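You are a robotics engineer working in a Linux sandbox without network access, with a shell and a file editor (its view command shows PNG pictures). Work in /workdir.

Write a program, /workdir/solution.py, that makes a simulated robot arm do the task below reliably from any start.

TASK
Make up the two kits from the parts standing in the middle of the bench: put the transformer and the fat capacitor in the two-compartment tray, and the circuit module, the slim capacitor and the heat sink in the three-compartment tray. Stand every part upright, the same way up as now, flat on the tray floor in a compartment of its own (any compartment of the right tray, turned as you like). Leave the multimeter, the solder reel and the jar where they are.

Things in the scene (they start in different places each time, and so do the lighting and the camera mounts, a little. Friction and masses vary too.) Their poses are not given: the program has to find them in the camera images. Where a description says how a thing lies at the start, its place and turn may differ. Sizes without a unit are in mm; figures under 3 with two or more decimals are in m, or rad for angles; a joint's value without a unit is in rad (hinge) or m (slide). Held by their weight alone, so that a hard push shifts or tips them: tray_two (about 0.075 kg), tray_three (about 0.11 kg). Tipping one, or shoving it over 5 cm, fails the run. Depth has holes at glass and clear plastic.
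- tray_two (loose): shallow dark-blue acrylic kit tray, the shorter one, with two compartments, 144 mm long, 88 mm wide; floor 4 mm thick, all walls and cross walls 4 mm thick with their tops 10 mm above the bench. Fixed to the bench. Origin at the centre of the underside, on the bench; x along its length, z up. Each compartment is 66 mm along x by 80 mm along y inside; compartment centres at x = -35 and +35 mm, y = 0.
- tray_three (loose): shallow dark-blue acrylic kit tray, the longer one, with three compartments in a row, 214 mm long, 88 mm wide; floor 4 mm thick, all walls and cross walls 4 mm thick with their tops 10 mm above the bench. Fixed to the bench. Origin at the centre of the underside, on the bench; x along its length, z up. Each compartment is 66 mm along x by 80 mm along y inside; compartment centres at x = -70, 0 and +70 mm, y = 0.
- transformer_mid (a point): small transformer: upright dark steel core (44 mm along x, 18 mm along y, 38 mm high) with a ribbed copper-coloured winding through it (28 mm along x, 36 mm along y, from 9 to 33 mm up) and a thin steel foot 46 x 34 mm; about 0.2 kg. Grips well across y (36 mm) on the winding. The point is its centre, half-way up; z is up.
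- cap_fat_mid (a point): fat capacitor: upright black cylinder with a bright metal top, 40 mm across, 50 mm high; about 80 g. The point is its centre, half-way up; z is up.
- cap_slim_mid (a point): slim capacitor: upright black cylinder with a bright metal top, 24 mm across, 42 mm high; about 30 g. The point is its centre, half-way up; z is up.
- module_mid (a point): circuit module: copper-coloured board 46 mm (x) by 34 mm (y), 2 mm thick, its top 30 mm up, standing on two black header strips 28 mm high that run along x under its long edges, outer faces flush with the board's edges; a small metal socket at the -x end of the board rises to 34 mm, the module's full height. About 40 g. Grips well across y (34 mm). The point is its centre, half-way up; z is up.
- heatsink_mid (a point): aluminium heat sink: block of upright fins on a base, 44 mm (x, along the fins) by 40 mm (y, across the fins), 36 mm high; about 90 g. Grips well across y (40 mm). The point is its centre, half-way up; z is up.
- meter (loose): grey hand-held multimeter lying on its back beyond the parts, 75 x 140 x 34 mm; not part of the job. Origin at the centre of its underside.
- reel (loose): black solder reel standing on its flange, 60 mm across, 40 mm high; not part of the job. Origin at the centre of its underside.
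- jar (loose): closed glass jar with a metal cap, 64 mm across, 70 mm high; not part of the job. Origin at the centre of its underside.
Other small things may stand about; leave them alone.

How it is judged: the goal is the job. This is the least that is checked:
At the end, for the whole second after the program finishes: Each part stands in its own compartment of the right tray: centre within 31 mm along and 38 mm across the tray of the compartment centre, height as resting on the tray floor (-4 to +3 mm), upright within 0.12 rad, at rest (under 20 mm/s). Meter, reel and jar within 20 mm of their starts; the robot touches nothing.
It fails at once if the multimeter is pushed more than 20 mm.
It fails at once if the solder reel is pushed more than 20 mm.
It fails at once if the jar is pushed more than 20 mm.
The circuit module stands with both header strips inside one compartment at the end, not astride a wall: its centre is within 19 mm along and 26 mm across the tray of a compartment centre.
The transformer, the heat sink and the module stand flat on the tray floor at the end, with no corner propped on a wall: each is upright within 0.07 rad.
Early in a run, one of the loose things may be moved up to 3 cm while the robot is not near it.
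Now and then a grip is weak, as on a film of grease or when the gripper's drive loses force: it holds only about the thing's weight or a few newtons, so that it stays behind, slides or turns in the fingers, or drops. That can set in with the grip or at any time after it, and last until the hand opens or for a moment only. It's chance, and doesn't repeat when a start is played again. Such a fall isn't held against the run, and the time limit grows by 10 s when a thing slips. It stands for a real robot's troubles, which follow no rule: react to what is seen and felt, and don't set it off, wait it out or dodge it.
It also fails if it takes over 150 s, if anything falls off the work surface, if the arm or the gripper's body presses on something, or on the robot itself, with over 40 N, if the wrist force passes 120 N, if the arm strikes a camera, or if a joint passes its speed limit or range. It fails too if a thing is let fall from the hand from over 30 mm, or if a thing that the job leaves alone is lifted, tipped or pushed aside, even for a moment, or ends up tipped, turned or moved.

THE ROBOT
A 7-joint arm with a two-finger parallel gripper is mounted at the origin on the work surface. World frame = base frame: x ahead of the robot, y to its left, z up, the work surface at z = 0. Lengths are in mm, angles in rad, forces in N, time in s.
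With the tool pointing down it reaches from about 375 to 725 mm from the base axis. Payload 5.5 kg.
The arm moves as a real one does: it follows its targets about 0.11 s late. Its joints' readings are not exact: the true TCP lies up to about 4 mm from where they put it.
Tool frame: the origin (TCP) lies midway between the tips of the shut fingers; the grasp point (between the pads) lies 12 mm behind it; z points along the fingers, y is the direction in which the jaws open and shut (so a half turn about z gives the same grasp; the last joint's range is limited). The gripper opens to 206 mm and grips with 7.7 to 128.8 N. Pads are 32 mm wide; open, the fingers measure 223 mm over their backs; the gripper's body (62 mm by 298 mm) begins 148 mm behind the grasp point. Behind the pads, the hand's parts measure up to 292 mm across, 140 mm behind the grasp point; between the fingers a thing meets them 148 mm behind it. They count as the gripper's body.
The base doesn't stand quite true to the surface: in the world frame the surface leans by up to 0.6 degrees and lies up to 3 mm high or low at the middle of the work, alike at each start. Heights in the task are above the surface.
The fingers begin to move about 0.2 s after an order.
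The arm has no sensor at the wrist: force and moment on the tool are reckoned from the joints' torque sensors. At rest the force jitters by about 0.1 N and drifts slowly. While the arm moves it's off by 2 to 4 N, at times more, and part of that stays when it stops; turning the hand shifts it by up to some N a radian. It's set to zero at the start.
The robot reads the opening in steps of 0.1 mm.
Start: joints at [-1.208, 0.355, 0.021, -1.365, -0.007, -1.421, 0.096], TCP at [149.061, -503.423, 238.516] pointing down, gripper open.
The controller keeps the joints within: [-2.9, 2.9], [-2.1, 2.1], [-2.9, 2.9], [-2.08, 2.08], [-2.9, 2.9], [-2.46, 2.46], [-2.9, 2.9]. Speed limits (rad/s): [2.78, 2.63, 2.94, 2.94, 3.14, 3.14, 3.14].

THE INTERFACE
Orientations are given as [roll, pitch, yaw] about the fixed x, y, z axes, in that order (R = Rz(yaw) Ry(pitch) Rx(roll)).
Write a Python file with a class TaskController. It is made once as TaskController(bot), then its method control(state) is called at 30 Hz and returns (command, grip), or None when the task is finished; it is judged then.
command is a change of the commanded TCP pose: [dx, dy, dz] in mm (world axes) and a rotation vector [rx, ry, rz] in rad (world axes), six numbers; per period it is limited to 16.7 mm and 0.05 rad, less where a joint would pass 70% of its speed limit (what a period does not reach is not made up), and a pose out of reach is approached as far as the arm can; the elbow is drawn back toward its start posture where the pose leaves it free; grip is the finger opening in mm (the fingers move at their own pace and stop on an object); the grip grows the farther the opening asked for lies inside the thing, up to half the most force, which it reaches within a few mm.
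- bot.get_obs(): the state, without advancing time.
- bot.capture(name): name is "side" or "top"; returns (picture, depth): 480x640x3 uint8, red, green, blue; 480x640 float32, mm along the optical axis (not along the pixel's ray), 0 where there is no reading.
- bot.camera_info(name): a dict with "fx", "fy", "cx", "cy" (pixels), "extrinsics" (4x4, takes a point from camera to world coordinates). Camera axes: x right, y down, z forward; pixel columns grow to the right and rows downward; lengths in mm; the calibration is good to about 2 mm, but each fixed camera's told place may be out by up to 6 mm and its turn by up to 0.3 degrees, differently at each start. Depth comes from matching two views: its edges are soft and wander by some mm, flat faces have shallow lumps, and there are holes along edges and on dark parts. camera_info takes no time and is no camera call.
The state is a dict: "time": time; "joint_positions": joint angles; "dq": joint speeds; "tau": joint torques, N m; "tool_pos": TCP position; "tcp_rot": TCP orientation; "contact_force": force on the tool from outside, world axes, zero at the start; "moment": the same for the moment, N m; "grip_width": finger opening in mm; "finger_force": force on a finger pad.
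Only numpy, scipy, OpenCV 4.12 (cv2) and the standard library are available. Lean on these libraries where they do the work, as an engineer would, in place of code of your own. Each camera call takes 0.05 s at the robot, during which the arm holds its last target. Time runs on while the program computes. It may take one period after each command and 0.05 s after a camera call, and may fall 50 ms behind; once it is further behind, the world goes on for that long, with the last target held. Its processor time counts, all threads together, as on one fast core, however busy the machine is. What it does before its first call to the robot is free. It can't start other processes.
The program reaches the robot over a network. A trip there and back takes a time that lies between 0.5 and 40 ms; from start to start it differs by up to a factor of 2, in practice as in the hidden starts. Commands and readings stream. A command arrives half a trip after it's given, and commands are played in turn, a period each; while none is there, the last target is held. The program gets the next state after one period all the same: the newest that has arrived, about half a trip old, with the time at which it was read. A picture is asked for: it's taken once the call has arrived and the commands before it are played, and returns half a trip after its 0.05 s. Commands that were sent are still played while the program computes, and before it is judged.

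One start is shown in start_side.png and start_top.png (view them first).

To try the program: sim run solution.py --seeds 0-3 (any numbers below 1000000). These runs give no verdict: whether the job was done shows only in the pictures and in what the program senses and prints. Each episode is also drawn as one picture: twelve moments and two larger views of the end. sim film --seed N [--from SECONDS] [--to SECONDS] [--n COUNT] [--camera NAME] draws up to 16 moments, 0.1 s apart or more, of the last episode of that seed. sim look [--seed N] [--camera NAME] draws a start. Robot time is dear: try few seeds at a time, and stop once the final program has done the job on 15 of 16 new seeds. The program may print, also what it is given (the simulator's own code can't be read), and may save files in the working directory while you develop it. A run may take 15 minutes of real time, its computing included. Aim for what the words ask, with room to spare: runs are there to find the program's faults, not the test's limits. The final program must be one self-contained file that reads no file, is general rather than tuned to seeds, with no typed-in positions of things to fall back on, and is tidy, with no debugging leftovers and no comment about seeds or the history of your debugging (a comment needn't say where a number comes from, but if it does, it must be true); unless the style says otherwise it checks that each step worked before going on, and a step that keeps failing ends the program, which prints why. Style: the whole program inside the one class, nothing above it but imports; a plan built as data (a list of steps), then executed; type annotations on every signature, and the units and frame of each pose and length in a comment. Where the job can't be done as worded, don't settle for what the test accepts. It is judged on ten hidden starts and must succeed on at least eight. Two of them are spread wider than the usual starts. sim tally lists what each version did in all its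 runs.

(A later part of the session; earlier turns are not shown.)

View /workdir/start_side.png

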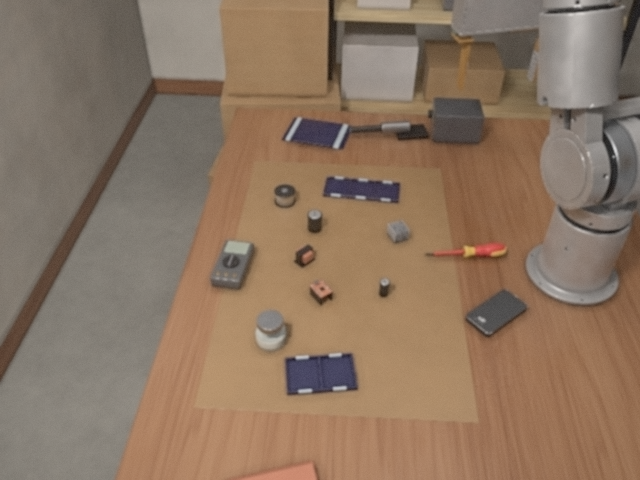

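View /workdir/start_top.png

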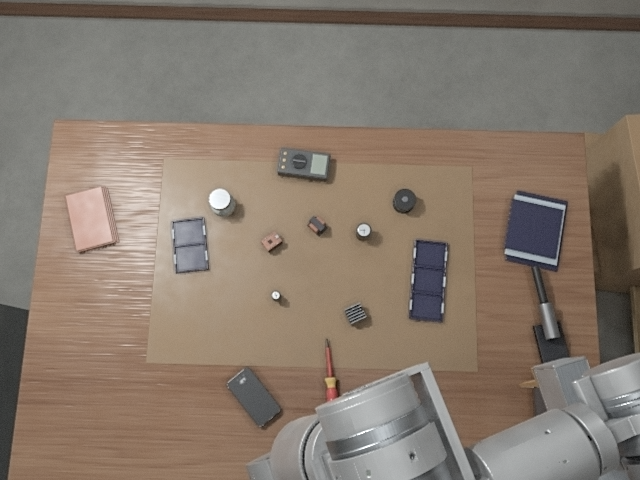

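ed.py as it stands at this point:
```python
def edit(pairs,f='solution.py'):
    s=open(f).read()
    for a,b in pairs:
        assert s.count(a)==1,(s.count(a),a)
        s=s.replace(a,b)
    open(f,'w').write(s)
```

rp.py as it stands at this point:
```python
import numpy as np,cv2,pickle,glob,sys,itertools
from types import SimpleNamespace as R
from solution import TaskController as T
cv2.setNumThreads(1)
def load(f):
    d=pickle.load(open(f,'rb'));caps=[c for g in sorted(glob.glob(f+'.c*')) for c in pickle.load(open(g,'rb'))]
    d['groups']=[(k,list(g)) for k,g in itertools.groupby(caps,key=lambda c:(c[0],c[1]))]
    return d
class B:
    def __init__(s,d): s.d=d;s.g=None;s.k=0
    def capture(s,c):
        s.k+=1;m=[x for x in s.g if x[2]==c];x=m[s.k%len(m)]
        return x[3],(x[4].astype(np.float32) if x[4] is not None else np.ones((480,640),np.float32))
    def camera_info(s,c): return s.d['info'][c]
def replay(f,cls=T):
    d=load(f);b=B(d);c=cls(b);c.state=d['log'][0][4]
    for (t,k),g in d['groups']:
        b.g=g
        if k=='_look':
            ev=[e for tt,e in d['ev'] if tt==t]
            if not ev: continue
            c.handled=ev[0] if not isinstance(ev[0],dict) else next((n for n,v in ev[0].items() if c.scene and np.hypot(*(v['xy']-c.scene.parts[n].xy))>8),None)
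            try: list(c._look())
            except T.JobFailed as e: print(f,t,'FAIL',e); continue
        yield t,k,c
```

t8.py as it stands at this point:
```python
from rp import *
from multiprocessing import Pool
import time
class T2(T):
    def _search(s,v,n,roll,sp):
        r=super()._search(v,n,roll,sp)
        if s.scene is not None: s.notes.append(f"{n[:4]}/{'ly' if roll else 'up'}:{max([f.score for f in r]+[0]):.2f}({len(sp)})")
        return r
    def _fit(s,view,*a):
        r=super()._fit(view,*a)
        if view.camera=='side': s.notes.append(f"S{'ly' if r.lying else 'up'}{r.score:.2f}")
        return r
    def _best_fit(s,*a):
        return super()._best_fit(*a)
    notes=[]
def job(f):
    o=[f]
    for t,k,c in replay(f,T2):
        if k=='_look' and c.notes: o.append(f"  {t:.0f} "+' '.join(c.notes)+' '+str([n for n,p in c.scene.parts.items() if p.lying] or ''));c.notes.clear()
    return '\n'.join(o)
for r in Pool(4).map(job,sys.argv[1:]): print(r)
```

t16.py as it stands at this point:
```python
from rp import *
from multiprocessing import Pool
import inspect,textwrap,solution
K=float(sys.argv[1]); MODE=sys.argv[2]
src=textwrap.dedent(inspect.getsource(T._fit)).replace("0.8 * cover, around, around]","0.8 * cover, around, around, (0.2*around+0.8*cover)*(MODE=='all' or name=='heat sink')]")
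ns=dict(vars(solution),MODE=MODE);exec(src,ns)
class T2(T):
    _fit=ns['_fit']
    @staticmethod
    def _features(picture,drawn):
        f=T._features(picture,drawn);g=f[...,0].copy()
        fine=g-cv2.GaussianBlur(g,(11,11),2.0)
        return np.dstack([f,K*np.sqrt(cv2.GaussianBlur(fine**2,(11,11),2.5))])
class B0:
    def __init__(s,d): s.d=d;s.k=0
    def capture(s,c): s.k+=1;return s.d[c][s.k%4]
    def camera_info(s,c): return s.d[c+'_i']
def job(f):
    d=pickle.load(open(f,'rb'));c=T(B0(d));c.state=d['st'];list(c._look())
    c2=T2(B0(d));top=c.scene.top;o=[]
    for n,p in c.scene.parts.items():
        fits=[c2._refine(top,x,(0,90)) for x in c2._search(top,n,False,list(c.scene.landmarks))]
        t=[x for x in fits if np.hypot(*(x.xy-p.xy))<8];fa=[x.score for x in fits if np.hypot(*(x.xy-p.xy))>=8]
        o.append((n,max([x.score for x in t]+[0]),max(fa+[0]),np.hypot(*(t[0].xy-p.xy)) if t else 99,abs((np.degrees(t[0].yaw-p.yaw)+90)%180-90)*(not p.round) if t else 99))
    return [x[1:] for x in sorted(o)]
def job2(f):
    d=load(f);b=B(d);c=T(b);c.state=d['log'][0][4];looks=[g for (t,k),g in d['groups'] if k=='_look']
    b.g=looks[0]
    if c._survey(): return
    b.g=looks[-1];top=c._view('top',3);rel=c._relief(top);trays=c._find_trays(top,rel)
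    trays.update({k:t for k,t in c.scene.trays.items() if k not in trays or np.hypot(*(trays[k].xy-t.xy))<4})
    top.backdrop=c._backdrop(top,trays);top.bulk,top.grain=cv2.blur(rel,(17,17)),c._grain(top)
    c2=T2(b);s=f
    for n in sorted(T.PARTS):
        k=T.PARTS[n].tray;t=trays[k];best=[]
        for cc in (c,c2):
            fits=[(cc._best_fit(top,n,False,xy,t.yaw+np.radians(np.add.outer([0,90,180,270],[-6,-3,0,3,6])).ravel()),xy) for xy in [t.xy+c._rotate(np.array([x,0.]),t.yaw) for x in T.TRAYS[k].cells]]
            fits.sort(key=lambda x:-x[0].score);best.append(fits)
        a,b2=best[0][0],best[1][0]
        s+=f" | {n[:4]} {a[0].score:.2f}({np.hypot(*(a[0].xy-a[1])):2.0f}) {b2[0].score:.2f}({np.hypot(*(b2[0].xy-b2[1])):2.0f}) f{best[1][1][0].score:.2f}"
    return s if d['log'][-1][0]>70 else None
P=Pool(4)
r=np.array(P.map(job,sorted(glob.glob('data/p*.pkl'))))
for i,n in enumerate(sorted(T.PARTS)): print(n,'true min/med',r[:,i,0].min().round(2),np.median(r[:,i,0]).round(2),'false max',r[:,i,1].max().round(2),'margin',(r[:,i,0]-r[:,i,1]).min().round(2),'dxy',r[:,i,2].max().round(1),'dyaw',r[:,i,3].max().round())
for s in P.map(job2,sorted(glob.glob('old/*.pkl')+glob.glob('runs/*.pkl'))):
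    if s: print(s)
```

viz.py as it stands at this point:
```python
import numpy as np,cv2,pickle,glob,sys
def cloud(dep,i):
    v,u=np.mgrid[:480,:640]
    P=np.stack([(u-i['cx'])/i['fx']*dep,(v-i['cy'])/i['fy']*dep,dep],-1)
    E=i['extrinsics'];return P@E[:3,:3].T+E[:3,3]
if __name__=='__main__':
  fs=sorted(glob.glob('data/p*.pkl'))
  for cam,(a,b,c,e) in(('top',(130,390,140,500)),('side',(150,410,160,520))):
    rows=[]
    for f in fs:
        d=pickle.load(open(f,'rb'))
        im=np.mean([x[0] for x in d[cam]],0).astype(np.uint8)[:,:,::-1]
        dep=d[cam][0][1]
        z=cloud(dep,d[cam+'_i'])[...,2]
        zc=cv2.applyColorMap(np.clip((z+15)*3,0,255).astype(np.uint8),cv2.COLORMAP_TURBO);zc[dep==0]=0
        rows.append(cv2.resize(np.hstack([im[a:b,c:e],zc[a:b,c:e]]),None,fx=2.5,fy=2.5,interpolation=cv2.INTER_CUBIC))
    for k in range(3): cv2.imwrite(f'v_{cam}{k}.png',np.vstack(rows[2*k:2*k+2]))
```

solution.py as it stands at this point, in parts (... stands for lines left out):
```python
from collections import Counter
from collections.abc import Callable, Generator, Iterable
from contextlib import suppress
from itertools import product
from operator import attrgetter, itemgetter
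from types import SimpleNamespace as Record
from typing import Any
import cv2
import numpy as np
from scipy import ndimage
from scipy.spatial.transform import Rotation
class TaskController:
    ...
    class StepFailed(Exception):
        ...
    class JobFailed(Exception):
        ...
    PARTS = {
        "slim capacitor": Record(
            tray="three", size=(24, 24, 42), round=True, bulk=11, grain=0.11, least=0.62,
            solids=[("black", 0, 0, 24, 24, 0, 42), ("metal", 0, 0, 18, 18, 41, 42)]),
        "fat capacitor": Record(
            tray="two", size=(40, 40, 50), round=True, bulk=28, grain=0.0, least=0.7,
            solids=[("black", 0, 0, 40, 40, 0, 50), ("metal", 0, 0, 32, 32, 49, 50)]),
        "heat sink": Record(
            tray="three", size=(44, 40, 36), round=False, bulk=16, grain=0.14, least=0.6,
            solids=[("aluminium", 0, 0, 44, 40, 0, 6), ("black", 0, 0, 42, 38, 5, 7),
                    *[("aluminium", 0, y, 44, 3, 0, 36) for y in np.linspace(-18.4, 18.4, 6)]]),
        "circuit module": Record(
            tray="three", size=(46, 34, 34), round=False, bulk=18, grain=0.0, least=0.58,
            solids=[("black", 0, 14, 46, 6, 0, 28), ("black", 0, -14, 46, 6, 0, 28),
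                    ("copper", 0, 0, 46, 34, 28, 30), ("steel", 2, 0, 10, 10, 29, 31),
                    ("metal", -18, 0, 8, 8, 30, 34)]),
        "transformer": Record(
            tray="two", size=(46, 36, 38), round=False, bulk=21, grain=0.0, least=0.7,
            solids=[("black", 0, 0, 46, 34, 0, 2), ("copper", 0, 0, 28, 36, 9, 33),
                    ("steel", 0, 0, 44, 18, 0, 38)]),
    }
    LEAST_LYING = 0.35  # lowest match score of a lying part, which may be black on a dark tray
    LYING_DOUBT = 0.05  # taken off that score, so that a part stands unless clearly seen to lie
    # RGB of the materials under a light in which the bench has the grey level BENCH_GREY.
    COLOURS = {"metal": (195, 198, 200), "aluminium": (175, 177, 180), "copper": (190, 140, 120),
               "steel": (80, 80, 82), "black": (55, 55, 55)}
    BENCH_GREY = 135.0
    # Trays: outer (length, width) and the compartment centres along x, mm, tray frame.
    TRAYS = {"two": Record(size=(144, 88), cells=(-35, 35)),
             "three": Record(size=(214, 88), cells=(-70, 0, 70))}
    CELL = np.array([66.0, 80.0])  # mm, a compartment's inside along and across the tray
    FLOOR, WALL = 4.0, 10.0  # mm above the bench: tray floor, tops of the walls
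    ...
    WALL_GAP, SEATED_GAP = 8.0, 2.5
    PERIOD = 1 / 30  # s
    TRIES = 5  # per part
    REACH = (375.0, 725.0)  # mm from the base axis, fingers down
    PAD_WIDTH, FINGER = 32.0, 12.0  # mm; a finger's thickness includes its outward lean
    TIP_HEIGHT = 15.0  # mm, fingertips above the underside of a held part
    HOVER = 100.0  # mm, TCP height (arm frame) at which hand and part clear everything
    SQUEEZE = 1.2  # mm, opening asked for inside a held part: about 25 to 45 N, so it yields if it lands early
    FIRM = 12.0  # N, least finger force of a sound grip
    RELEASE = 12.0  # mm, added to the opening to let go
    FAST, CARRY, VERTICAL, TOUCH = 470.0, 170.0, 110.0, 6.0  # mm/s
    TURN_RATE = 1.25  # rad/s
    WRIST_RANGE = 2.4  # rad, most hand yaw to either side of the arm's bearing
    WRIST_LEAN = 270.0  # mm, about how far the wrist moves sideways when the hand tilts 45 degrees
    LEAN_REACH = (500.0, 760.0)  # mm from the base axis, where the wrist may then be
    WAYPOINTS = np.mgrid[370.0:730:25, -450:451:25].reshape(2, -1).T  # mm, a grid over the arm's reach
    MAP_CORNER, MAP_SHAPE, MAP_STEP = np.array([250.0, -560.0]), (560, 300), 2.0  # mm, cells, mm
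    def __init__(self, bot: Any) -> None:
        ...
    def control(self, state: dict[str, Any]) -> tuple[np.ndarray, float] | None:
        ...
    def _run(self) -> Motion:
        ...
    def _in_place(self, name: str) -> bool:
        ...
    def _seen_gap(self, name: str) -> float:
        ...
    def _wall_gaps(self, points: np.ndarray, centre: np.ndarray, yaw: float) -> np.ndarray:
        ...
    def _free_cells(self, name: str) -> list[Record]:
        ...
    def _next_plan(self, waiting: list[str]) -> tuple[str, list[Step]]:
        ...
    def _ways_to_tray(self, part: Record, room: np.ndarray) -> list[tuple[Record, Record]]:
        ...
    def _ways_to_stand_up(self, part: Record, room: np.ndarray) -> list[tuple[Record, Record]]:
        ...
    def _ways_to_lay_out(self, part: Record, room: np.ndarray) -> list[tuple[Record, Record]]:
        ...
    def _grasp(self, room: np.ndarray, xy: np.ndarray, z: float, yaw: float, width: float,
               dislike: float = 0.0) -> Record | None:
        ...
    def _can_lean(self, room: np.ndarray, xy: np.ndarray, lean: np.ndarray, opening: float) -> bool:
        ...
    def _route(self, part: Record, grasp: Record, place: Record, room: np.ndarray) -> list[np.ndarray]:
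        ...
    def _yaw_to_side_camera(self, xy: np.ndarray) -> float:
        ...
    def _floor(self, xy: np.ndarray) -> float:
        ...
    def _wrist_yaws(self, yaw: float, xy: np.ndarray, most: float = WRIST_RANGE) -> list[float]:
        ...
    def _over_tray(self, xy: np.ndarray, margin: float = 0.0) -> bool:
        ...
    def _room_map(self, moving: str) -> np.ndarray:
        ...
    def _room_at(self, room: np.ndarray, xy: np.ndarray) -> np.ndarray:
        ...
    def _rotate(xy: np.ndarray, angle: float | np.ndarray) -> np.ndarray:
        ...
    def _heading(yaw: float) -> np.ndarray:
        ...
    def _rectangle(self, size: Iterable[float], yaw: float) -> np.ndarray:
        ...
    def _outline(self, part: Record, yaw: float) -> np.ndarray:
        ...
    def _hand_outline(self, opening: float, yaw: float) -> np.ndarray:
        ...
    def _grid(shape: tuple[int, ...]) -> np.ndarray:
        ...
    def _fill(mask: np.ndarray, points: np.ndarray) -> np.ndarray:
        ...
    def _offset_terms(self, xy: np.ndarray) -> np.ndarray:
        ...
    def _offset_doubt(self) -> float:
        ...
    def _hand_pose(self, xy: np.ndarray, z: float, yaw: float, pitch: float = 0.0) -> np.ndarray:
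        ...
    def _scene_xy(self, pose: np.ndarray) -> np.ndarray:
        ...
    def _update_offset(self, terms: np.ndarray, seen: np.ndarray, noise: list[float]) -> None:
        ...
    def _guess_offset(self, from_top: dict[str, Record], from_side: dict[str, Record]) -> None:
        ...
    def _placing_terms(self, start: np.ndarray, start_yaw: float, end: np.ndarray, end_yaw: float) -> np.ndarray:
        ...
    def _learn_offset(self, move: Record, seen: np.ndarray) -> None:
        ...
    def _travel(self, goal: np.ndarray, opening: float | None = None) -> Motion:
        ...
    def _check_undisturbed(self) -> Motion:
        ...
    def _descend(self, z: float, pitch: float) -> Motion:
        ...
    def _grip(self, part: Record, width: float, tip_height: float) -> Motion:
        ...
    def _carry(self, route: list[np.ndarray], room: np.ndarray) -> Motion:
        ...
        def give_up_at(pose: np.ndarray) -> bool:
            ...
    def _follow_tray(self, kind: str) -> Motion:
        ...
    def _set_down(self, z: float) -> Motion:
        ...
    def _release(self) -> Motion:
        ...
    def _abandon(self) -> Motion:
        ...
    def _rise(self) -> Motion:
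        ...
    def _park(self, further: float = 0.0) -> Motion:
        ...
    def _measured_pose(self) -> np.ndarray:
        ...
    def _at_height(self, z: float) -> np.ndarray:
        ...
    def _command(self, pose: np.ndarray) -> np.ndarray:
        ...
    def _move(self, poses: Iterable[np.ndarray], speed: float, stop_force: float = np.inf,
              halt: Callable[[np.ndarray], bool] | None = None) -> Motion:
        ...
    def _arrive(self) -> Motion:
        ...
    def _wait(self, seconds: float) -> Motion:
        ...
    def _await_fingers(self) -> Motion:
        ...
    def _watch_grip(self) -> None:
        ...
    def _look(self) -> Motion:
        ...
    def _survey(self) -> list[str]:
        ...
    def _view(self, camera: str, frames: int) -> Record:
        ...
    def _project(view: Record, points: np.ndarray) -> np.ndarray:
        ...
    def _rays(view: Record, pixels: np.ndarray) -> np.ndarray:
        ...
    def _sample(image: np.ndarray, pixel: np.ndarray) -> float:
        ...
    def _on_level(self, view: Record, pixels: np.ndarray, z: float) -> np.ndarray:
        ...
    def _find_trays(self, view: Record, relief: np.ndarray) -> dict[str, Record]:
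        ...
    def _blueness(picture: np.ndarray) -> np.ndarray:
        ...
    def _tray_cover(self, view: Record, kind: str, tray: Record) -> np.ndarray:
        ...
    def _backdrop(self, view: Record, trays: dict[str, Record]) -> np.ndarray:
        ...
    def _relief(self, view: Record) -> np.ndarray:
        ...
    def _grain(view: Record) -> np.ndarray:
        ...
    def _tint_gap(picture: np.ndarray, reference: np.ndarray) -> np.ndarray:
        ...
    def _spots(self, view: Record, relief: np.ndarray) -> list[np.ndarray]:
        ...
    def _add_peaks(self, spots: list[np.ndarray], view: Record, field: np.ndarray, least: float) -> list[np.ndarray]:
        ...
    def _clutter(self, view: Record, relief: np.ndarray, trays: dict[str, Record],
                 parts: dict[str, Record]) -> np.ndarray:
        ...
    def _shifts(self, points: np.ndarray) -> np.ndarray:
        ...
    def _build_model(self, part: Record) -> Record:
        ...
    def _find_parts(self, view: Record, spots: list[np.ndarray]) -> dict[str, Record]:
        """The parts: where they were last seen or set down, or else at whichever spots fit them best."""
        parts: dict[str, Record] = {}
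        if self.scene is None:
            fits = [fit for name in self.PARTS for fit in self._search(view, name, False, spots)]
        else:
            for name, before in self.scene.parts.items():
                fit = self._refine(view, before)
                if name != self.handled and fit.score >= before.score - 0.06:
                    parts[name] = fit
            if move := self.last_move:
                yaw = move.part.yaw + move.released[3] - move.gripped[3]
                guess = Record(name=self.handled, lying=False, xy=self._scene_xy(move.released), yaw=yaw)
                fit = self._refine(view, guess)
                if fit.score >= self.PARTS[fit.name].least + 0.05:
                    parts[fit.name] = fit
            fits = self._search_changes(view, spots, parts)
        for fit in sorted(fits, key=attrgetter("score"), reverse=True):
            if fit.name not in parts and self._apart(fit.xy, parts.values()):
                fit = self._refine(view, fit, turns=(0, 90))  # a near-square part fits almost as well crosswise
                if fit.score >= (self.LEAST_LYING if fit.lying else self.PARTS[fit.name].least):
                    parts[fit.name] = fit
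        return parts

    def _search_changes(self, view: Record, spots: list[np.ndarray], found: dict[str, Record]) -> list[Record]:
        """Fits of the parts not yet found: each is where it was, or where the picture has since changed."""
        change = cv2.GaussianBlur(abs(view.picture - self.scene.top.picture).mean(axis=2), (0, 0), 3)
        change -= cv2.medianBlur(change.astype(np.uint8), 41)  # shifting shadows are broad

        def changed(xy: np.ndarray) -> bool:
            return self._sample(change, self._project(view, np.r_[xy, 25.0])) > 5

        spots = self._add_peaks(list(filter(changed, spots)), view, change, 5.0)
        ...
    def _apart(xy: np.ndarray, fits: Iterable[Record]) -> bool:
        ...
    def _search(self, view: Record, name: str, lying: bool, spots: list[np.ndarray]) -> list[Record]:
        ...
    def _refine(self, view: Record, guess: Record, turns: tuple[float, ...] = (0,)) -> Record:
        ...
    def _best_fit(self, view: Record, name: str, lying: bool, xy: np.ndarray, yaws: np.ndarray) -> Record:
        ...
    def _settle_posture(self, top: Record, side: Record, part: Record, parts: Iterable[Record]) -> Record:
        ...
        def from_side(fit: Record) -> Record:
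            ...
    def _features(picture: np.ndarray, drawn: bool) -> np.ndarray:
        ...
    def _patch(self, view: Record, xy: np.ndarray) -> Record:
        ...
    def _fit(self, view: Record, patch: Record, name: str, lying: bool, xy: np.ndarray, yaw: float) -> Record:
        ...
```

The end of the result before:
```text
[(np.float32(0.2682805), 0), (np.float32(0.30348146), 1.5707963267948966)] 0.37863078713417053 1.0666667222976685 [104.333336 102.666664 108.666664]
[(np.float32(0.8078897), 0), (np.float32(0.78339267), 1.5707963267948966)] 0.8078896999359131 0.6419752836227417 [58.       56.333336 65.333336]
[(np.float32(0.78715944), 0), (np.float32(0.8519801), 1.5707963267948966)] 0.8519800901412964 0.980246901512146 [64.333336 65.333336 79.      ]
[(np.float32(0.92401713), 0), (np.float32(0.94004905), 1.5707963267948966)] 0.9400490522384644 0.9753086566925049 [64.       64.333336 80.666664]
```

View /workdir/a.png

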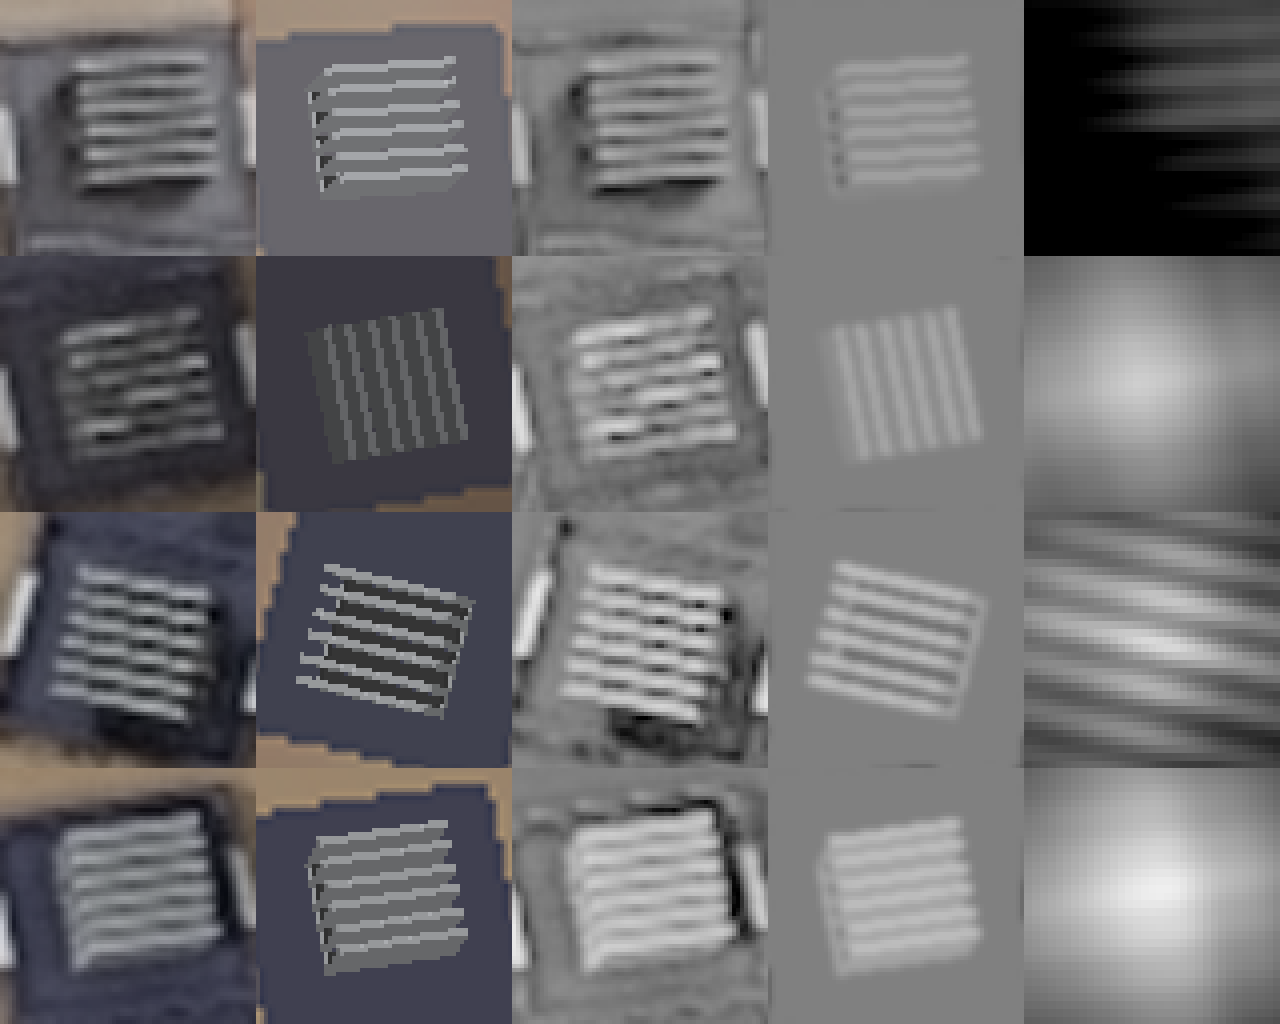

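```bash
cd /workdir && python3 - <<'E'
s=open('t16.py').read()
s=s.replace("return np.dstack([f,K*np.sqrt(cv2.GaussianBlur(fine**2,(11,11),2.5))])","return np.dstack([f,K*fine])")
s=s.replace("class T2(T):\n","""SIDE,TOP,BASE=map(int,sys.argv[3:6])
class T2(T):
    COLOURS=dict(T.COLOURS,side=(SIDE,)*3,top=(TOP,TOP+2,TOP+4),base=(BASE,)*3)
    PARTS=dict(T.PARTS);PARTS['heat sink']=R(**dict(vars(T.PARTS['heat sink']),solids=[("side", 0, 0, 44, 40, 0, 6), ("base", 0, 0, 42, 38, 5, 7),*[(c, 0, y, 44, 3, lo, 36) for c,lo in(('side',0),('top',34)) for y in np.linspace(-18.4, 18.4, 6)]]))
""")
s=s.replace("    for n,p in c.scene.parts.items():\n","    for n,p in [('heat sink',c.scene.parts['heat sink'])]:\n")
s=s.replace("o.append((n,max(","mg=max([x.score for x in t]+[0])-c2._refine(top,p,(90,)).score\n        o.append((n,mg,max(")
s=s.replace("return [x[1:] for x in sorted(o)]","return [x[2:]+x[1:2] for x in sorted(o)]")
s=s.replace("for i,n in enumerate(sorted(T.PARTS))","for i,n in enumerate(['hs'])").replace("r[:,i,3].max().round())","r[:,i,3].max().round(),'n dxy>4',(r[:,i,2]>4).sum(),'yawmargin',r[:,i,4].min().round(2))")
s=s.replace("    for n in sorted(T.PARTS):","    for n in ['heat sink']:").replace("c2=T2(b);s=f","c2=T2(b);s=''")
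s=s.replace("""s+=f" | {n[:4]} {a[0].score:.2f}({np.hypot(*(a[0].xy-a[1])):2.0f}) {b2""","""s+=f"{b2""").replace("if s: print(s)","if s: print(s,end=' | ')\nprint()")
open('t18.py','w').write(s)
E
export OMP_NUM_THREADS=1; for a in "0 hs 110 175 55" "0 hs 130 180 70" "2 hs 130 180 70" "3 hs 110 185 70"; do echo "== $a"; python3 t18.py $a; done
```

```text
== 0 hs 110 175 55
hs true min/med 0.89 0.94 false max 0.81 margin 0.12 dxy 3.8 dyaw 3.0 n dxy>4 0 yawmargin 0.02
0.39(17) f0.15 | 0.83( 1) f0.46 | 0.72( 2) f0.33 | 0.85( 3) f0.50 | 0.40(20) f0.11 | 0.75( 6) f0.35 | 0.85( 1) f0.54 | 0.88( 3) f0.48 | 0.82( 1) f0.33 | 0.91( 1) f0.47 | 0.92( 2) f0.50 | 0.84( 2) f0.33 | 0.82( 6) f0.07 | 0.79( 2) f0.52 | 0.86( 1) f0.55 | 0.80( 7) f0.46 | 0.87( 2) f0.49 | 0.85( 6) f0.34 | 0.72( 2) f0.18 | 
== 0 hs 130 180 70
hs true min/med 0.92 0.95 false max 0.79 margin 0.14 dxy 3.0 dyaw 3.0 n dxy>4 0 yawmargin 0.02
0.39(20) f0.15 | 0.84( 1) f0.49 | 0.81( 3) f0.37 | 0.85( 3) f0.53 | 0.38(20) f0.12 | 0.83( 6) f0.40 | 0.88( 1) f0.57 | 0.92( 2) f0.49 | 0.86( 3) f0.40 | 0.93( 1) f0.49 | 0.94( 2) f0.52 | 0.87( 3) f0.33 | 0.85( 6) f0.12 | 0.82( 2) f0.56 | 0.90( 1) f0.58 | 0.85( 2) f0.49 | 0.86( 2) f0.52 | 0.89( 6) f0.37 | 0.61( 2) f0.21 | 
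== 2 hs 130 180 70
hs true min/med 0.85 0.91 false max 0.75 margin 0.1 dxy 3.8 dyaw 3.0 n dxy>4 0 yawmargin 0.09
0.34(17) f0.10 | 0.79( 1) f0.44 | 0.77( 4) f0.26 | 0.75( 3) f0.51 | 0.34(20) f0.13 | 0.78( 6) f0.37 | 0.80( 1) f0.54 | 0.90( 2) f0.46 | 0.82( 1) f0.31 | 0.87( 2) f0.45 | 0.88( 2) f0.47 | 0.82( 3) f0.25 | 0.81( 6) f0.09 | 0.79( 2) f0.51 | 0.87( 1) f0.53 | 0.81( 1) f0.47 | 0.77( 2) f0.51 | 0.86( 6) f0.28 | 0.64( 2) f0.20 | 
== 3 hs 110 185 70
hs true min/med 0.0 0.89 false max 0.7 margin -0.67 dxy 99.0 dyaw 99.0 n dxy>4 7 yawmargin -0.59
0.30(20) f0.07 | 0.78( 2) f0.38 | 0.72( 4) f0.18 | 0.71( 1) f0.46 | 0.31(20) f0.06 | 0.77( 6) f0.32 | 0.74( 1) f0.49 | 0.85( 3) f0.41 | 0.80( 1) f0.21 | 0.84( 2) f0.40 | 0.83( 2) f0.42 | 0.81( 3) f0.27 | 0.80( 6) f0.12 | 0.75( 2) f0.42 | 0.81( 1) f0.50 | 0.75( 1) f0.43 | 0.74( 3) f0.46 | 0.85( 6) f0.19 | 0.72( 2) f0.19 |
```

```bash
cd /workdir && export OMP_NUM_THREADS=1; for a in "0 hs 118 185 75" "0 hs 115 195 85" "1 hs 118 185 75"; do echo "== $a"; python3 t18.py $a; done
```

```text
== 0 hs 118 185 75
hs true min/med 0.91 0.95 false max 0.8 margin 0.14 dxy 3.1 dyaw 3.0 n dxy>4 0 yawmargin 0.02
0.39(19) f0.15 | 0.85( 2) f0.48 | 0.78( 3) f0.33 | 0.85( 3) f0.54 | 0.39(20) f0.10 | 0.84( 6) f0.38 | 0.88( 1) f0.56 | 0.91( 2) f0.48 | 0.85( 1) f0.38 | 0.93( 1) f0.48 | 0.93( 2) f0.52 | 0.87( 3) f0.39 | 0.85( 6) f0.11 | 0.82( 2) f0.54 | 0.89( 1) f0.57 | 0.82( 1) f0.48 | 0.87( 2) f0.53 | 0.88( 6) f0.39 | 0.68( 2) f0.21 | 
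== 0 hs 115 195 85
hs true min/med 0.9 0.95 false max 0.79 margin 0.12 dxy 3.1 dyaw 3.0 n dxy>4 0 yawmargin 0.02
0.39(19) f0.15 | 0.85( 2) f0.48 | 0.80( 3) f0.35 | 0.84( 3) f0.55 | 0.39(20) f0.11 | 0.86( 4) f0.40 | 0.88( 1) f0.57 | 0.91( 2) f0.49 | 0.86( 1) f0.39 | 0.93( 1) f0.49 | 0.94( 2) f0.52 | 0.88( 3) f0.41 | 0.86( 6) f0.14 | 0.82( 2) f0.54 | 0.90( 1) f0.58 | 0.83( 7) f0.49 | 0.86( 2) f0.55 | 0.89( 6) f0.41 | 0.69( 2) f0.22 | 
== 1 hs 118 185 75
hs true min/med 0.89 0.94 false max 0.79 margin 0.12 dxy 3.1 dyaw 3.0 n dxy>4 0 yawmargin 0.04
0.38(17) f0.13 | 0.83( 1) f0.46 | 0.77( 3) f0.30 | 0.81( 3) f0.53 | 0.38(20) f0.12 | 0.83( 6) f0.37 | 0.85( 1) f0.55 | 0.90( 2) f0.48 | 0.84( 1) f0.36 | 0.91( 1) f0.47 | 0.92( 2) f0.50 | 0.86( 3) f0.37 | 0.84( 6) f0.11 | 0.81( 2) f0.52 | 0.88( 1) f0.56 | 0.81( 1) f0.47 | 0.83( 2) f0.53 | 0.88( 6) f0.36 | 0.69( 2) f0.21 |
```

```bash
cd /workdir && python3 - <<'E'
from ed import edit
edit([
('''            solids=[("aluminium", 0, 0, 44, 40, 0, 6), ("black", 0, 0, 42, 38, 5, 7),
                    *[("aluminium", 0, y, 44, 3, 0, 36) for y in np.linspace(-18.4, 18.4, 6)]]),
''','''            solids=[("shaded", 0, 0, 44, 40, 0, 6), ("steel", 0, 0, 42, 38, 5, 7),
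                    *[(colour, 0, y, 44, 3, bottom, 36) for colour, bottom in (("shaded", 0), ("aluminium", 34))
                      for y in np.linspace(-18.4, 18.4, 6)]]),
'''),
('''"aluminium": (175, 177, 180), "copper": (190, 140, 120),
               "steel": (80, 80, 82),''','''"aluminium": (185, 187, 189), "shaded": (118, 118, 118),
               "copper": (190, 140, 120), "steel": (80, 80, 82),'''),
('''    LEAST_LYING = 0.35 ''','''    LEAST_EXPECTED = 0.45  # lowest match score of a part that is where it should be and is seen nowhere else
    LEAST_LYING = 0.35 '''),
('''        parts: dict[str, Record] = {}
        if self.scene is None:
            fits = [fit for name in self.PARTS for fit in self._search(view, name, False, spots)]
        else:
            for name, before in self.scene.parts.items():
                fit = self._refine(view, before)
                if name != self.handled and fit.score >= before.score - 0.06:
                    parts[name] = fit
            if move := self.last_move:
                yaw = move.part.yaw + move.released[3] - move.gripped[3]
                guess = Record(name=self.handled, lying=False, xy=self._scene_xy(move.released), yaw=yaw)
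                fit = self._refine(view, guess)
                if fit.score >= self.PARTS[fit.name].least + 0.05:
                    parts[fit.name] = fit
            fits = self._search_changes(view, spots, parts)
''','''        parts: dict[str, Record] = {}
        faint = []
        if self.scene is None:
            fits = [fit for name in self.PARTS for fit in self._search(view, name, False, spots)]
        else:
            for guess in self._expected_parts():
                fit = self._refine(view, guess)
                if fit.score >= guess.score - 0.06:
                    parts[fit.name] = fit
                elif fit.score >= self.LEAST_EXPECTED and np.hypot(*(fit.xy - guess.xy)) < 15:
                    faint.append(fit)
            fits = self._search_changes(view, spots, parts)
'''),
('''                    parts[fit.name] = fit
        return parts

''','''                    parts[fit.name] = fit
        return {fit.name: fit for fit in faint if self._apart(fit.xy, parts.values())} | parts

    def _expected_parts(self) -> list[Record]:
        """Where the parts should be and how well they should match; one that was let slip is left out."""
        expected = [part for name, part in self.scene.parts.items() if name != self.handled]
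        if move := self.last_move:
            expected.append(Record(name=self.handled, lying=False, score=self.PARTS[self.handled].least + 0.11,
                                   xy=self._scene_xy(move.released),
                                   yaw=move.part.yaw + move.released[3] - move.gripped[3]))
        return expected

'''),
])
E
awk 'length>120{print FILENAME": "FNR": "length}' solution.py; export OMP_NUM_THREADS=1; cat > t19.py <<'E'
from rp import *
import v96
from multiprocessing import Pool
class B0:
    def __init__(s,d): s.d=d;s.k=0
    def capture(s,c): s.k+=1;return s.d[c][s.k%4]
    def camera_info(s,c): return s.d[c+'_i']
def job(f):
    d=pickle.load(open(f,'rb'));o=[]
    for K in (T,v96.TaskController):
        c=K(B0(d));c.state=d['st'];list(c._look());o.append(c.scene.parts)
    return [(np.hypot(*(o[0][n].xy-o[1][n].xy)),abs((np.degrees(o[0][n].yaw-o[1][n].yaw)+90)%180-90),-o[0][n].score) for n in T.PARTS]
print(np.array(Pool(4).map(job,sorted(glob.glob('data/p*.pkl')))).max(0).round(2))
E
python3 t19.py; python3 t8.py runs/*.pkl old/20*.pkl 2>&1 | cut -c1-200 | tail -70
```

```text
[[ 0.    0.   -0.81]
 [ 0.    0.   -0.86]
 [ 3.07  3.   -0.91]
 [ 0.    0.   -0.71]
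 [ 0.    0.   -0.87]]
multiprocessing.pool.RemoteTraceback: 
"""
Traceback (most recent call last):
  File "/workdir/t8.py", line 18, in job
    for t,k,c in replay(f,T2):
                 ~~~~~~^^^^^^
  File "/workdir/rp.py", line 23, in replay
    try: list(c._look())
         ~~~~^^^^^^^^^^^
  File "/workdir/solution.py", line 672, in _look
    yield from self._park(further)
  File "/workdir/solution.py", line 570, in _park
    start, outward = self.start.pose, np.sign(self.start.first_joint)
                     ^^^^^^^^^^^^^^^
AttributeError: 'types.SimpleNamespace' object has no attribute 'pose'
"""

The above exception was the direct cause of the following exception:

Traceback (most recent call last):
  File "/workdir/t8.py", line 21, in <module>
    for r in Pool(4).map(job,sys.argv[1:]): print(r)
             ~~~~~~~~~~~^^^^^^^^^^^^^^^^^^
AttributeError: 'types.SimpleNamespace' object has no attribute 'pose'
```

```bash
cd /workdir && export OMP_NUM_THREADS=1; sed -i 's/^    notes=\[\]/&\n    def _park(s,f=0): yield/' t8.py; python3 t8.py runs/*.pkl old/20*.pkl 2>&1 | cut -c1-170 | tail -120
```

```text
old/20688886.pkl 141.5833 FAIL cannot find: circuit module
runs/20915573.pkl
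  14 slim/up:0.86(7) slim/ly:0.62(7) Sup0.72 Sly0.49 
  30 slim/up:0.89(3) slim/ly:0.49(3) Sup0.81 Sly0.75 
runs/20917826.pkl
  13 fat /up:0.88(18) fat /ly:0.70(18) slim/up:0.85(18) slim/ly:0.66(18) Sup0.79 Sly0.65 
  29 slim/up:0.79(7) slim/ly:0.61(7) Sup0.77 Sly0.67 
runs/20929323.pkl
  20 slim/up:0.83(3) slim/ly:0.47(3) Sup0.72 Sly0.52 
  35 slim/up:0.85(3) slim/ly:0.46(3) Sup0.78 Sly0.60 
runs/20954358.pkl
  13 slim/up:0.76(8) slim/ly:0.75(8) Sup0.66 Sly0.73 Sup0.89 Sup0.72 Sup0.77 Sup0.69 Sup0.66 ['slim capacitor']
  28 slim/up:0.68(3) slim/ly:0.81(3) Sup0.65 Sly0.73 Sup0.89 Sup0.74 Sup0.77 Sup0.69 ['slim capacitor']
  46 slim/up:0.69(3) slim/ly:0.81(3) Sup0.57 Sly0.62 Sup0.89 Sup0.76 Sup0.78 Sup0.69 ['slim capacitor']
  65 slim/up:0.83(4) slim/ly:0.64(4) Sup0.68 Sly0.58 
runs/21566127.pkl
  19 slim/up:0.85(10) slim/ly:0.64(10) Sup0.68 Sly0.35 
  35 fat /up:0.89(4) fat /ly:0.41(4) Sup0.70 Sly0.65 
  52 circ/up:0.86(6) 
  73 heat/up:0.67(6) 
old/20152930.pkl
  13 slim/up:0.69(6) slim/ly:0.89(6) Sup0.73 Sly0.83 Sup0.95 Sup0.65 Sup0.78 Sup0.68 ['slim capacitor']
  33 slim/up:0.87(3) slim/ly:0.48(3) Sup0.79 Sly0.67 
  51 fat /up:0.87(4) fat /ly:0.61(4) Sup0.72 Sly0.51 
  66 circ/up:0.93(4) 
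  80 heat/up:0.93(7) 
  97 tran/up:0.88(7) 
old/20189834.pkl
  13 slim/up:0.89(17) slim/ly:0.52(17) Sup0.75 Sly0.52 
  30 slim/up:0.79(3) slim/ly:0.30(3) Sup0.78 Sly0.60 
  48 fat /up:0.76(3) fat /ly:0.20(3) Sup0.83 Sly0.25 
  58 fat /up:0.75(3) fat /ly:0.20(3) Sup0.82 Sly0.40 
  71 fat /up:0.76(5) fat /ly:0.29(5) Sup0.83 Sly0.46 
  89 heat/up:0.89(6) 
  107 circ/up:0.94(7) 
  126 tran/up:0.82(8) 
old/20195328.pkl
  14 slim/up:0.78(8) slim/ly:0.74(8) Sup0.66 Sly0.75 Sup0.90 Sup0.72 Sup0.77 Sup0.69 Sup0.66 ['slim capacitor']
  24 Sup0.68 Sly0.74 Sup0.89 Sup0.73 Sup0.77 Sup0.69 ['slim capacitor']
  33 slim/up:0.66(2) slim/ly:0.82(2) Sup0.63 Sly0.74 Sup0.90 Sup0.75 Sup0.78 Sup0.70 ['slim capacitor']
  51 fat /up:0.84(5) fat /ly:0.49(5) Sup0.63 Sly0.74 Sup0.89 Sup0.77 Sup0.69 Sup0.83 Sup0.84 Sly0.16 ['slim capacitor']
  68 circ/up:0.91(6) Sup0.62 Sly0.74 Sup0.89 Sup0.78 Sup0.83 Sup0.71 ['slim capacitor']
  86 tran/up:0.86(7) Sup0.63 Sly0.74 Sup0.88 Sup0.82 Sup0.65 Sup0.88 ['slim capacitor']
  104 heat/up:0.81(6) Sup0.62 Sly0.73 Sup0.81 Sup0.64 Sup0.89 Sup0.81 ['slim capacitor']
  118 slim/up:0.65(3) slim/ly:0.80(3) Sup0.65 Sly0.72 Sup0.81 Sup0.71 Sup0.88 Sup0.81 ['slim capacitor']
  139 slim/up:0.82(3) slim/ly:0.53(3) Sup0.45 Sly0.25 
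old/20207225.pkl
  13 fat /up:0.88(8) fat /ly:0.67(8) slim/up:0.64(8) slim/ly:0.82(8) Sup0.75 Sly0.90 Sup0.94 Sup0.64 Sup0.67 Sup0.76 ['slim capacitor']
  30 fat /up:0.87(5) fat /ly:0.48(5) Sup0.75 Sly0.90 Sup0.95 Sup0.64 Sup0.67 Sup0.84 Sup0.84 Sly0.27 ['slim capacitor']
  47 circ/up:0.91(5) Sup0.74 Sly0.89 Sup0.95 Sup0.65 Sup0.84 Sup0.76 ['slim capacitor']
  66 tran/up:0.90(5) Sup0.74 Sly0.89 Sup0.95 Sup0.84 Sup0.77 Sup0.93 ['slim capacitor']
  83 heat/up:0.80(5) Sup0.74 Sly0.89 Sup0.82 Sup0.77 Sup0.93 Sup0.89 ['slim capacitor']
  99 slim/up:0.69(3) slim/ly:0.78(3) Sup0.74 Sly0.80 Sup0.83 Sup0.76 Sup0.92 Sup0.89 ['slim capacitor']
  112 slim/up:0.74(7) slim/ly:0.77(7) Sup0.74 Sly0.81 Sup0.82 Sup0.77 Sup0.92 Sup0.90 ['slim capacitor']
  125 slim/up:0.69(2) slim/ly:0.78(2) Sup0.74 Sly0.80 Sup0.83 Sup0.76 Sup0.92 Sup0.89 ['slim capacitor']
  138 slim/up:0.75(3) slim/ly:0.76(3) Sup0.73 Sly0.81 Sup0.83 Sup0.77 Sup0.93 Sup0.90 ['slim capacitor']
old/20536104.pkl
  22 slim/up:0.82(5) slim/ly:0.58(5) Sup0.85 Sly0.67 
  40 slim/up:0.81(4) slim/ly:0.47(4) Sup0.81 Sly0.61 
  54 fat /up:0.91(4) fat /ly:0.33(4) Sup0.87 Sly0.60 
  70 heat/up:0.78(7) 
  87 circ/up:0.94(5) 
  102 tran/up:0.96(4) 
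old/20538069.pkl
  25 slim/up:0.84(3) slim/ly:0.41(3) Sup0.75 Sly0.40 
  40 fat /up:0.91(6) fat /ly:0.34(6) Sup0.89 Sly0.30 
  57 fat /up:0.89(4) fat /ly:0.31(4) Sup0.80 Sly0.11 
  73 circ/up:0.94(5) 
  90 heat/up:0.87(7) 
  107 tran/up:0.93(5) 
old/20555330.pkl
  19 slim/up:0.84(16) slim/ly:0.74(16) Sup0.47 Sly0.51 
  33 circ/up:0.87(5) 
  47 fat /up:0.91(5) fat /ly:0.56(5) Sup0.71 Sly0.59 
  65 fat /up:0.88(4) fat /ly:0.33(4) Sup0.71 Sly0.47 
  83 heat/up:0.74(7) 
  97 circ/up:0.95(6) 
  114 tran/up:0.95(7) 
old/20557544.pkl
  15 slim/up:0.92(5) slim/ly:0.71(5) Sup0.84 Sly0.66 
  32 slim/up:0.87(3) slim/ly:0.50(3) Sup0.85 Sly0.60 
  46 heat/up:0.92(7) 
  64 heat/up:0.76(6) 
  80 circ/up:0.95(4) 
  96 fat /up:0.88(6) fat /ly:0.32(6) Sup0.85 Sly0.69 
  110 tran/up:0.81(7) 
  123 tran/up:0.94(6) 
old/20604942.pkl
  13 slim/up:0.64(7) slim/ly:0.83(7) Sup0.61 Sly0.78 Sup0.89 Sup0.72 Sup0.77 Sup0.69 ['slim capacitor']
  27 slim/up:0.67(4) slim/ly:0.83(4) Sup0.60 Sly0.65 Sup0.89 Sup0.74 Sup0.77 Sup0.69 ['slim capacitor']
  46 slim/up:0.64(4) slim/ly:0.66(4) Sup0.54 Sly0.63 Sup0.90 Sup0.76 Sup0.77 Sup0.69 ['slim capacitor']
  55 slim/up:0.64(1) slim/ly:0.66(1) Sup0.55 Sly0.63 Sup0.89 Sup0.76 Sup0.77 Sup0.69 ['slim capacitor']
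  64 slim/up:0.66(1) slim/ly:0.66(1) Sup0.54 Sly0.60 Sup0.90 Sup0.75 Sup0.78 Sup0.69 ['slim capacitor']
old/20688886.pkl
  14 fat /up:0.88(6) fat /ly:0.69(6) slim/up:0.86(6) slim/ly:0.60(6) Sup0.72 Sly0.49 
  24 slim/up:0.63(4) slim/ly:0.83(4) Sup0.74 Sly0.86 Sup0.95 Sup0.64 Sup0.67 Sup0.76 ['slim capacitor']
  40 slim/up:0.67(3) slim/ly:0.81(3) Sup0.76 Sly0.84 Sup0.95 Sup0.65 Sup0.66 Sup0.77 ['slim capacitor']
  54 slim/up:0.66(4) slim/ly:0.81(4) Sup0.73 Sly0.81 Sup0.95 Sup0.65 Sup0.67 Sup0.77 ['slim capacitor']
  75 slim/up:0.79(3) slim/ly:0.59(3) Sup0.78 Sly0.65 
  92 fat /up:0.88(5) fat /ly:0.46(5) Sup0.86 Sly0.55 
  108 heat/up:0.74(5) 
  124 circ/up:0.94(4)
```

```bash
cd /workdir && sim run solution.py --seeds 104-109
```

```text
seed 104: ran (91.13 s, 6.75 s of it while the program computed)
  peaks (forces smoothed over 0.04 s; joint_speed as a share of its limit): {'wrist_N': 32.21, 'joint_speed': 0.36}
  printed:
    Both kits are made up. Gaps to the walls, mm: slim capacitor 19, fat capacitor 13, heat sink 12, circuit module 11, transformer 15.
seed 105: ran (126.35 s, 8.12 s of it while the program computed)
  peaks (forces smoothed over 0.04 s; joint_speed as a share of its limit): {'wrist_N': 56.21, 'joint_speed': 0.34}
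  printed:
    6.4 s, slim capacitor: something on the bench has moved
    15.7 s, slim capacitor: the grip weakened to 3.6 N
    46.6 s, heat sink: the grip weakened to 43.7 N
    73.7 s, heat sink: something on the bench has moved
    Both kits are made up. Gaps to the walls, mm: slim capacitor 14, fat capacitor 10, heat sink 10, circuit module 15, transformer 12.
seed 106: ran (88.96 s, 5.23 s of it while the program computed)
  peaks (forces smoothed over 0.04 s; joint_speed as a share of its limit): {'wrist_N': 50.23, 'joint_speed': 0.3}
  printed:
    Both kits are made up. Gaps to the walls, mm: slim capacitor 15, fat capacitor 12, heat sink 12, circuit module 14, transformer 11.
seed 107: ran (95.04 s, 6.37 s of it while the program computed)
  peaks (forces smoothed over 0.04 s; joint_speed as a share of its limit): {'wrist_N': 48.31, 'joint_speed': 0.35}
  printed:
    6.5 s, slim capacitor: something on the bench has moved
    Both kits are made up. Gaps to the walls, mm: slim capacitor 15, fat capacitor 12, heat sink 12, circuit module 15, transformer 13.
seed 108: ran (117.52 s, 6.95 s of it while the program computed)
  peaks (forces smoothed over 0.04 s; joint_speed as a share of its limit): {'wrist_N': 23.08, 'joint_speed': 0.29}
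  printed:
    7.2 s, slim capacitor: something on the bench has moved
    18.9 s, slim capacitor: the grip weakened to 25.5 N
    Both kits are made up. Gaps to the walls, mm: slim capacitor 17, fat capacitor 13, heat sink 13, circuit module 14, transformer 14.
seed 109: ran (87.54 s, 3.9 s of it while the program computed)
  peaks (forces smoothed over 0.04 s; joint_speed as a share of its limit): {'wrist_N': 26.91, 'joint_speed': 0.33}
  printed:
    Both kits are made up. Gaps to the walls, mm: slim capacitor 16, fat capacitor 13, heat sink 13, circuit module 14, transformer 14.
seed 104 drawn, picture: /workdir/pics/film_103_104.png
seed 105 drawn, picture: /workdir/pics/film_103_105.png
seed 106 drawn, picture: /workdir/pics/film_103_106.png
seed 107 drawn, picture: /workdir/pics/film_103_107.png
seed 108 drawn, picture: /workdir/pics/film_103_108.png
seed 109 drawn, picture: /workdir/pics/film_103_109.png
6 run
```

View /workdir/pics/film_103_108.png

View /workdir/pics/film_103_105.png

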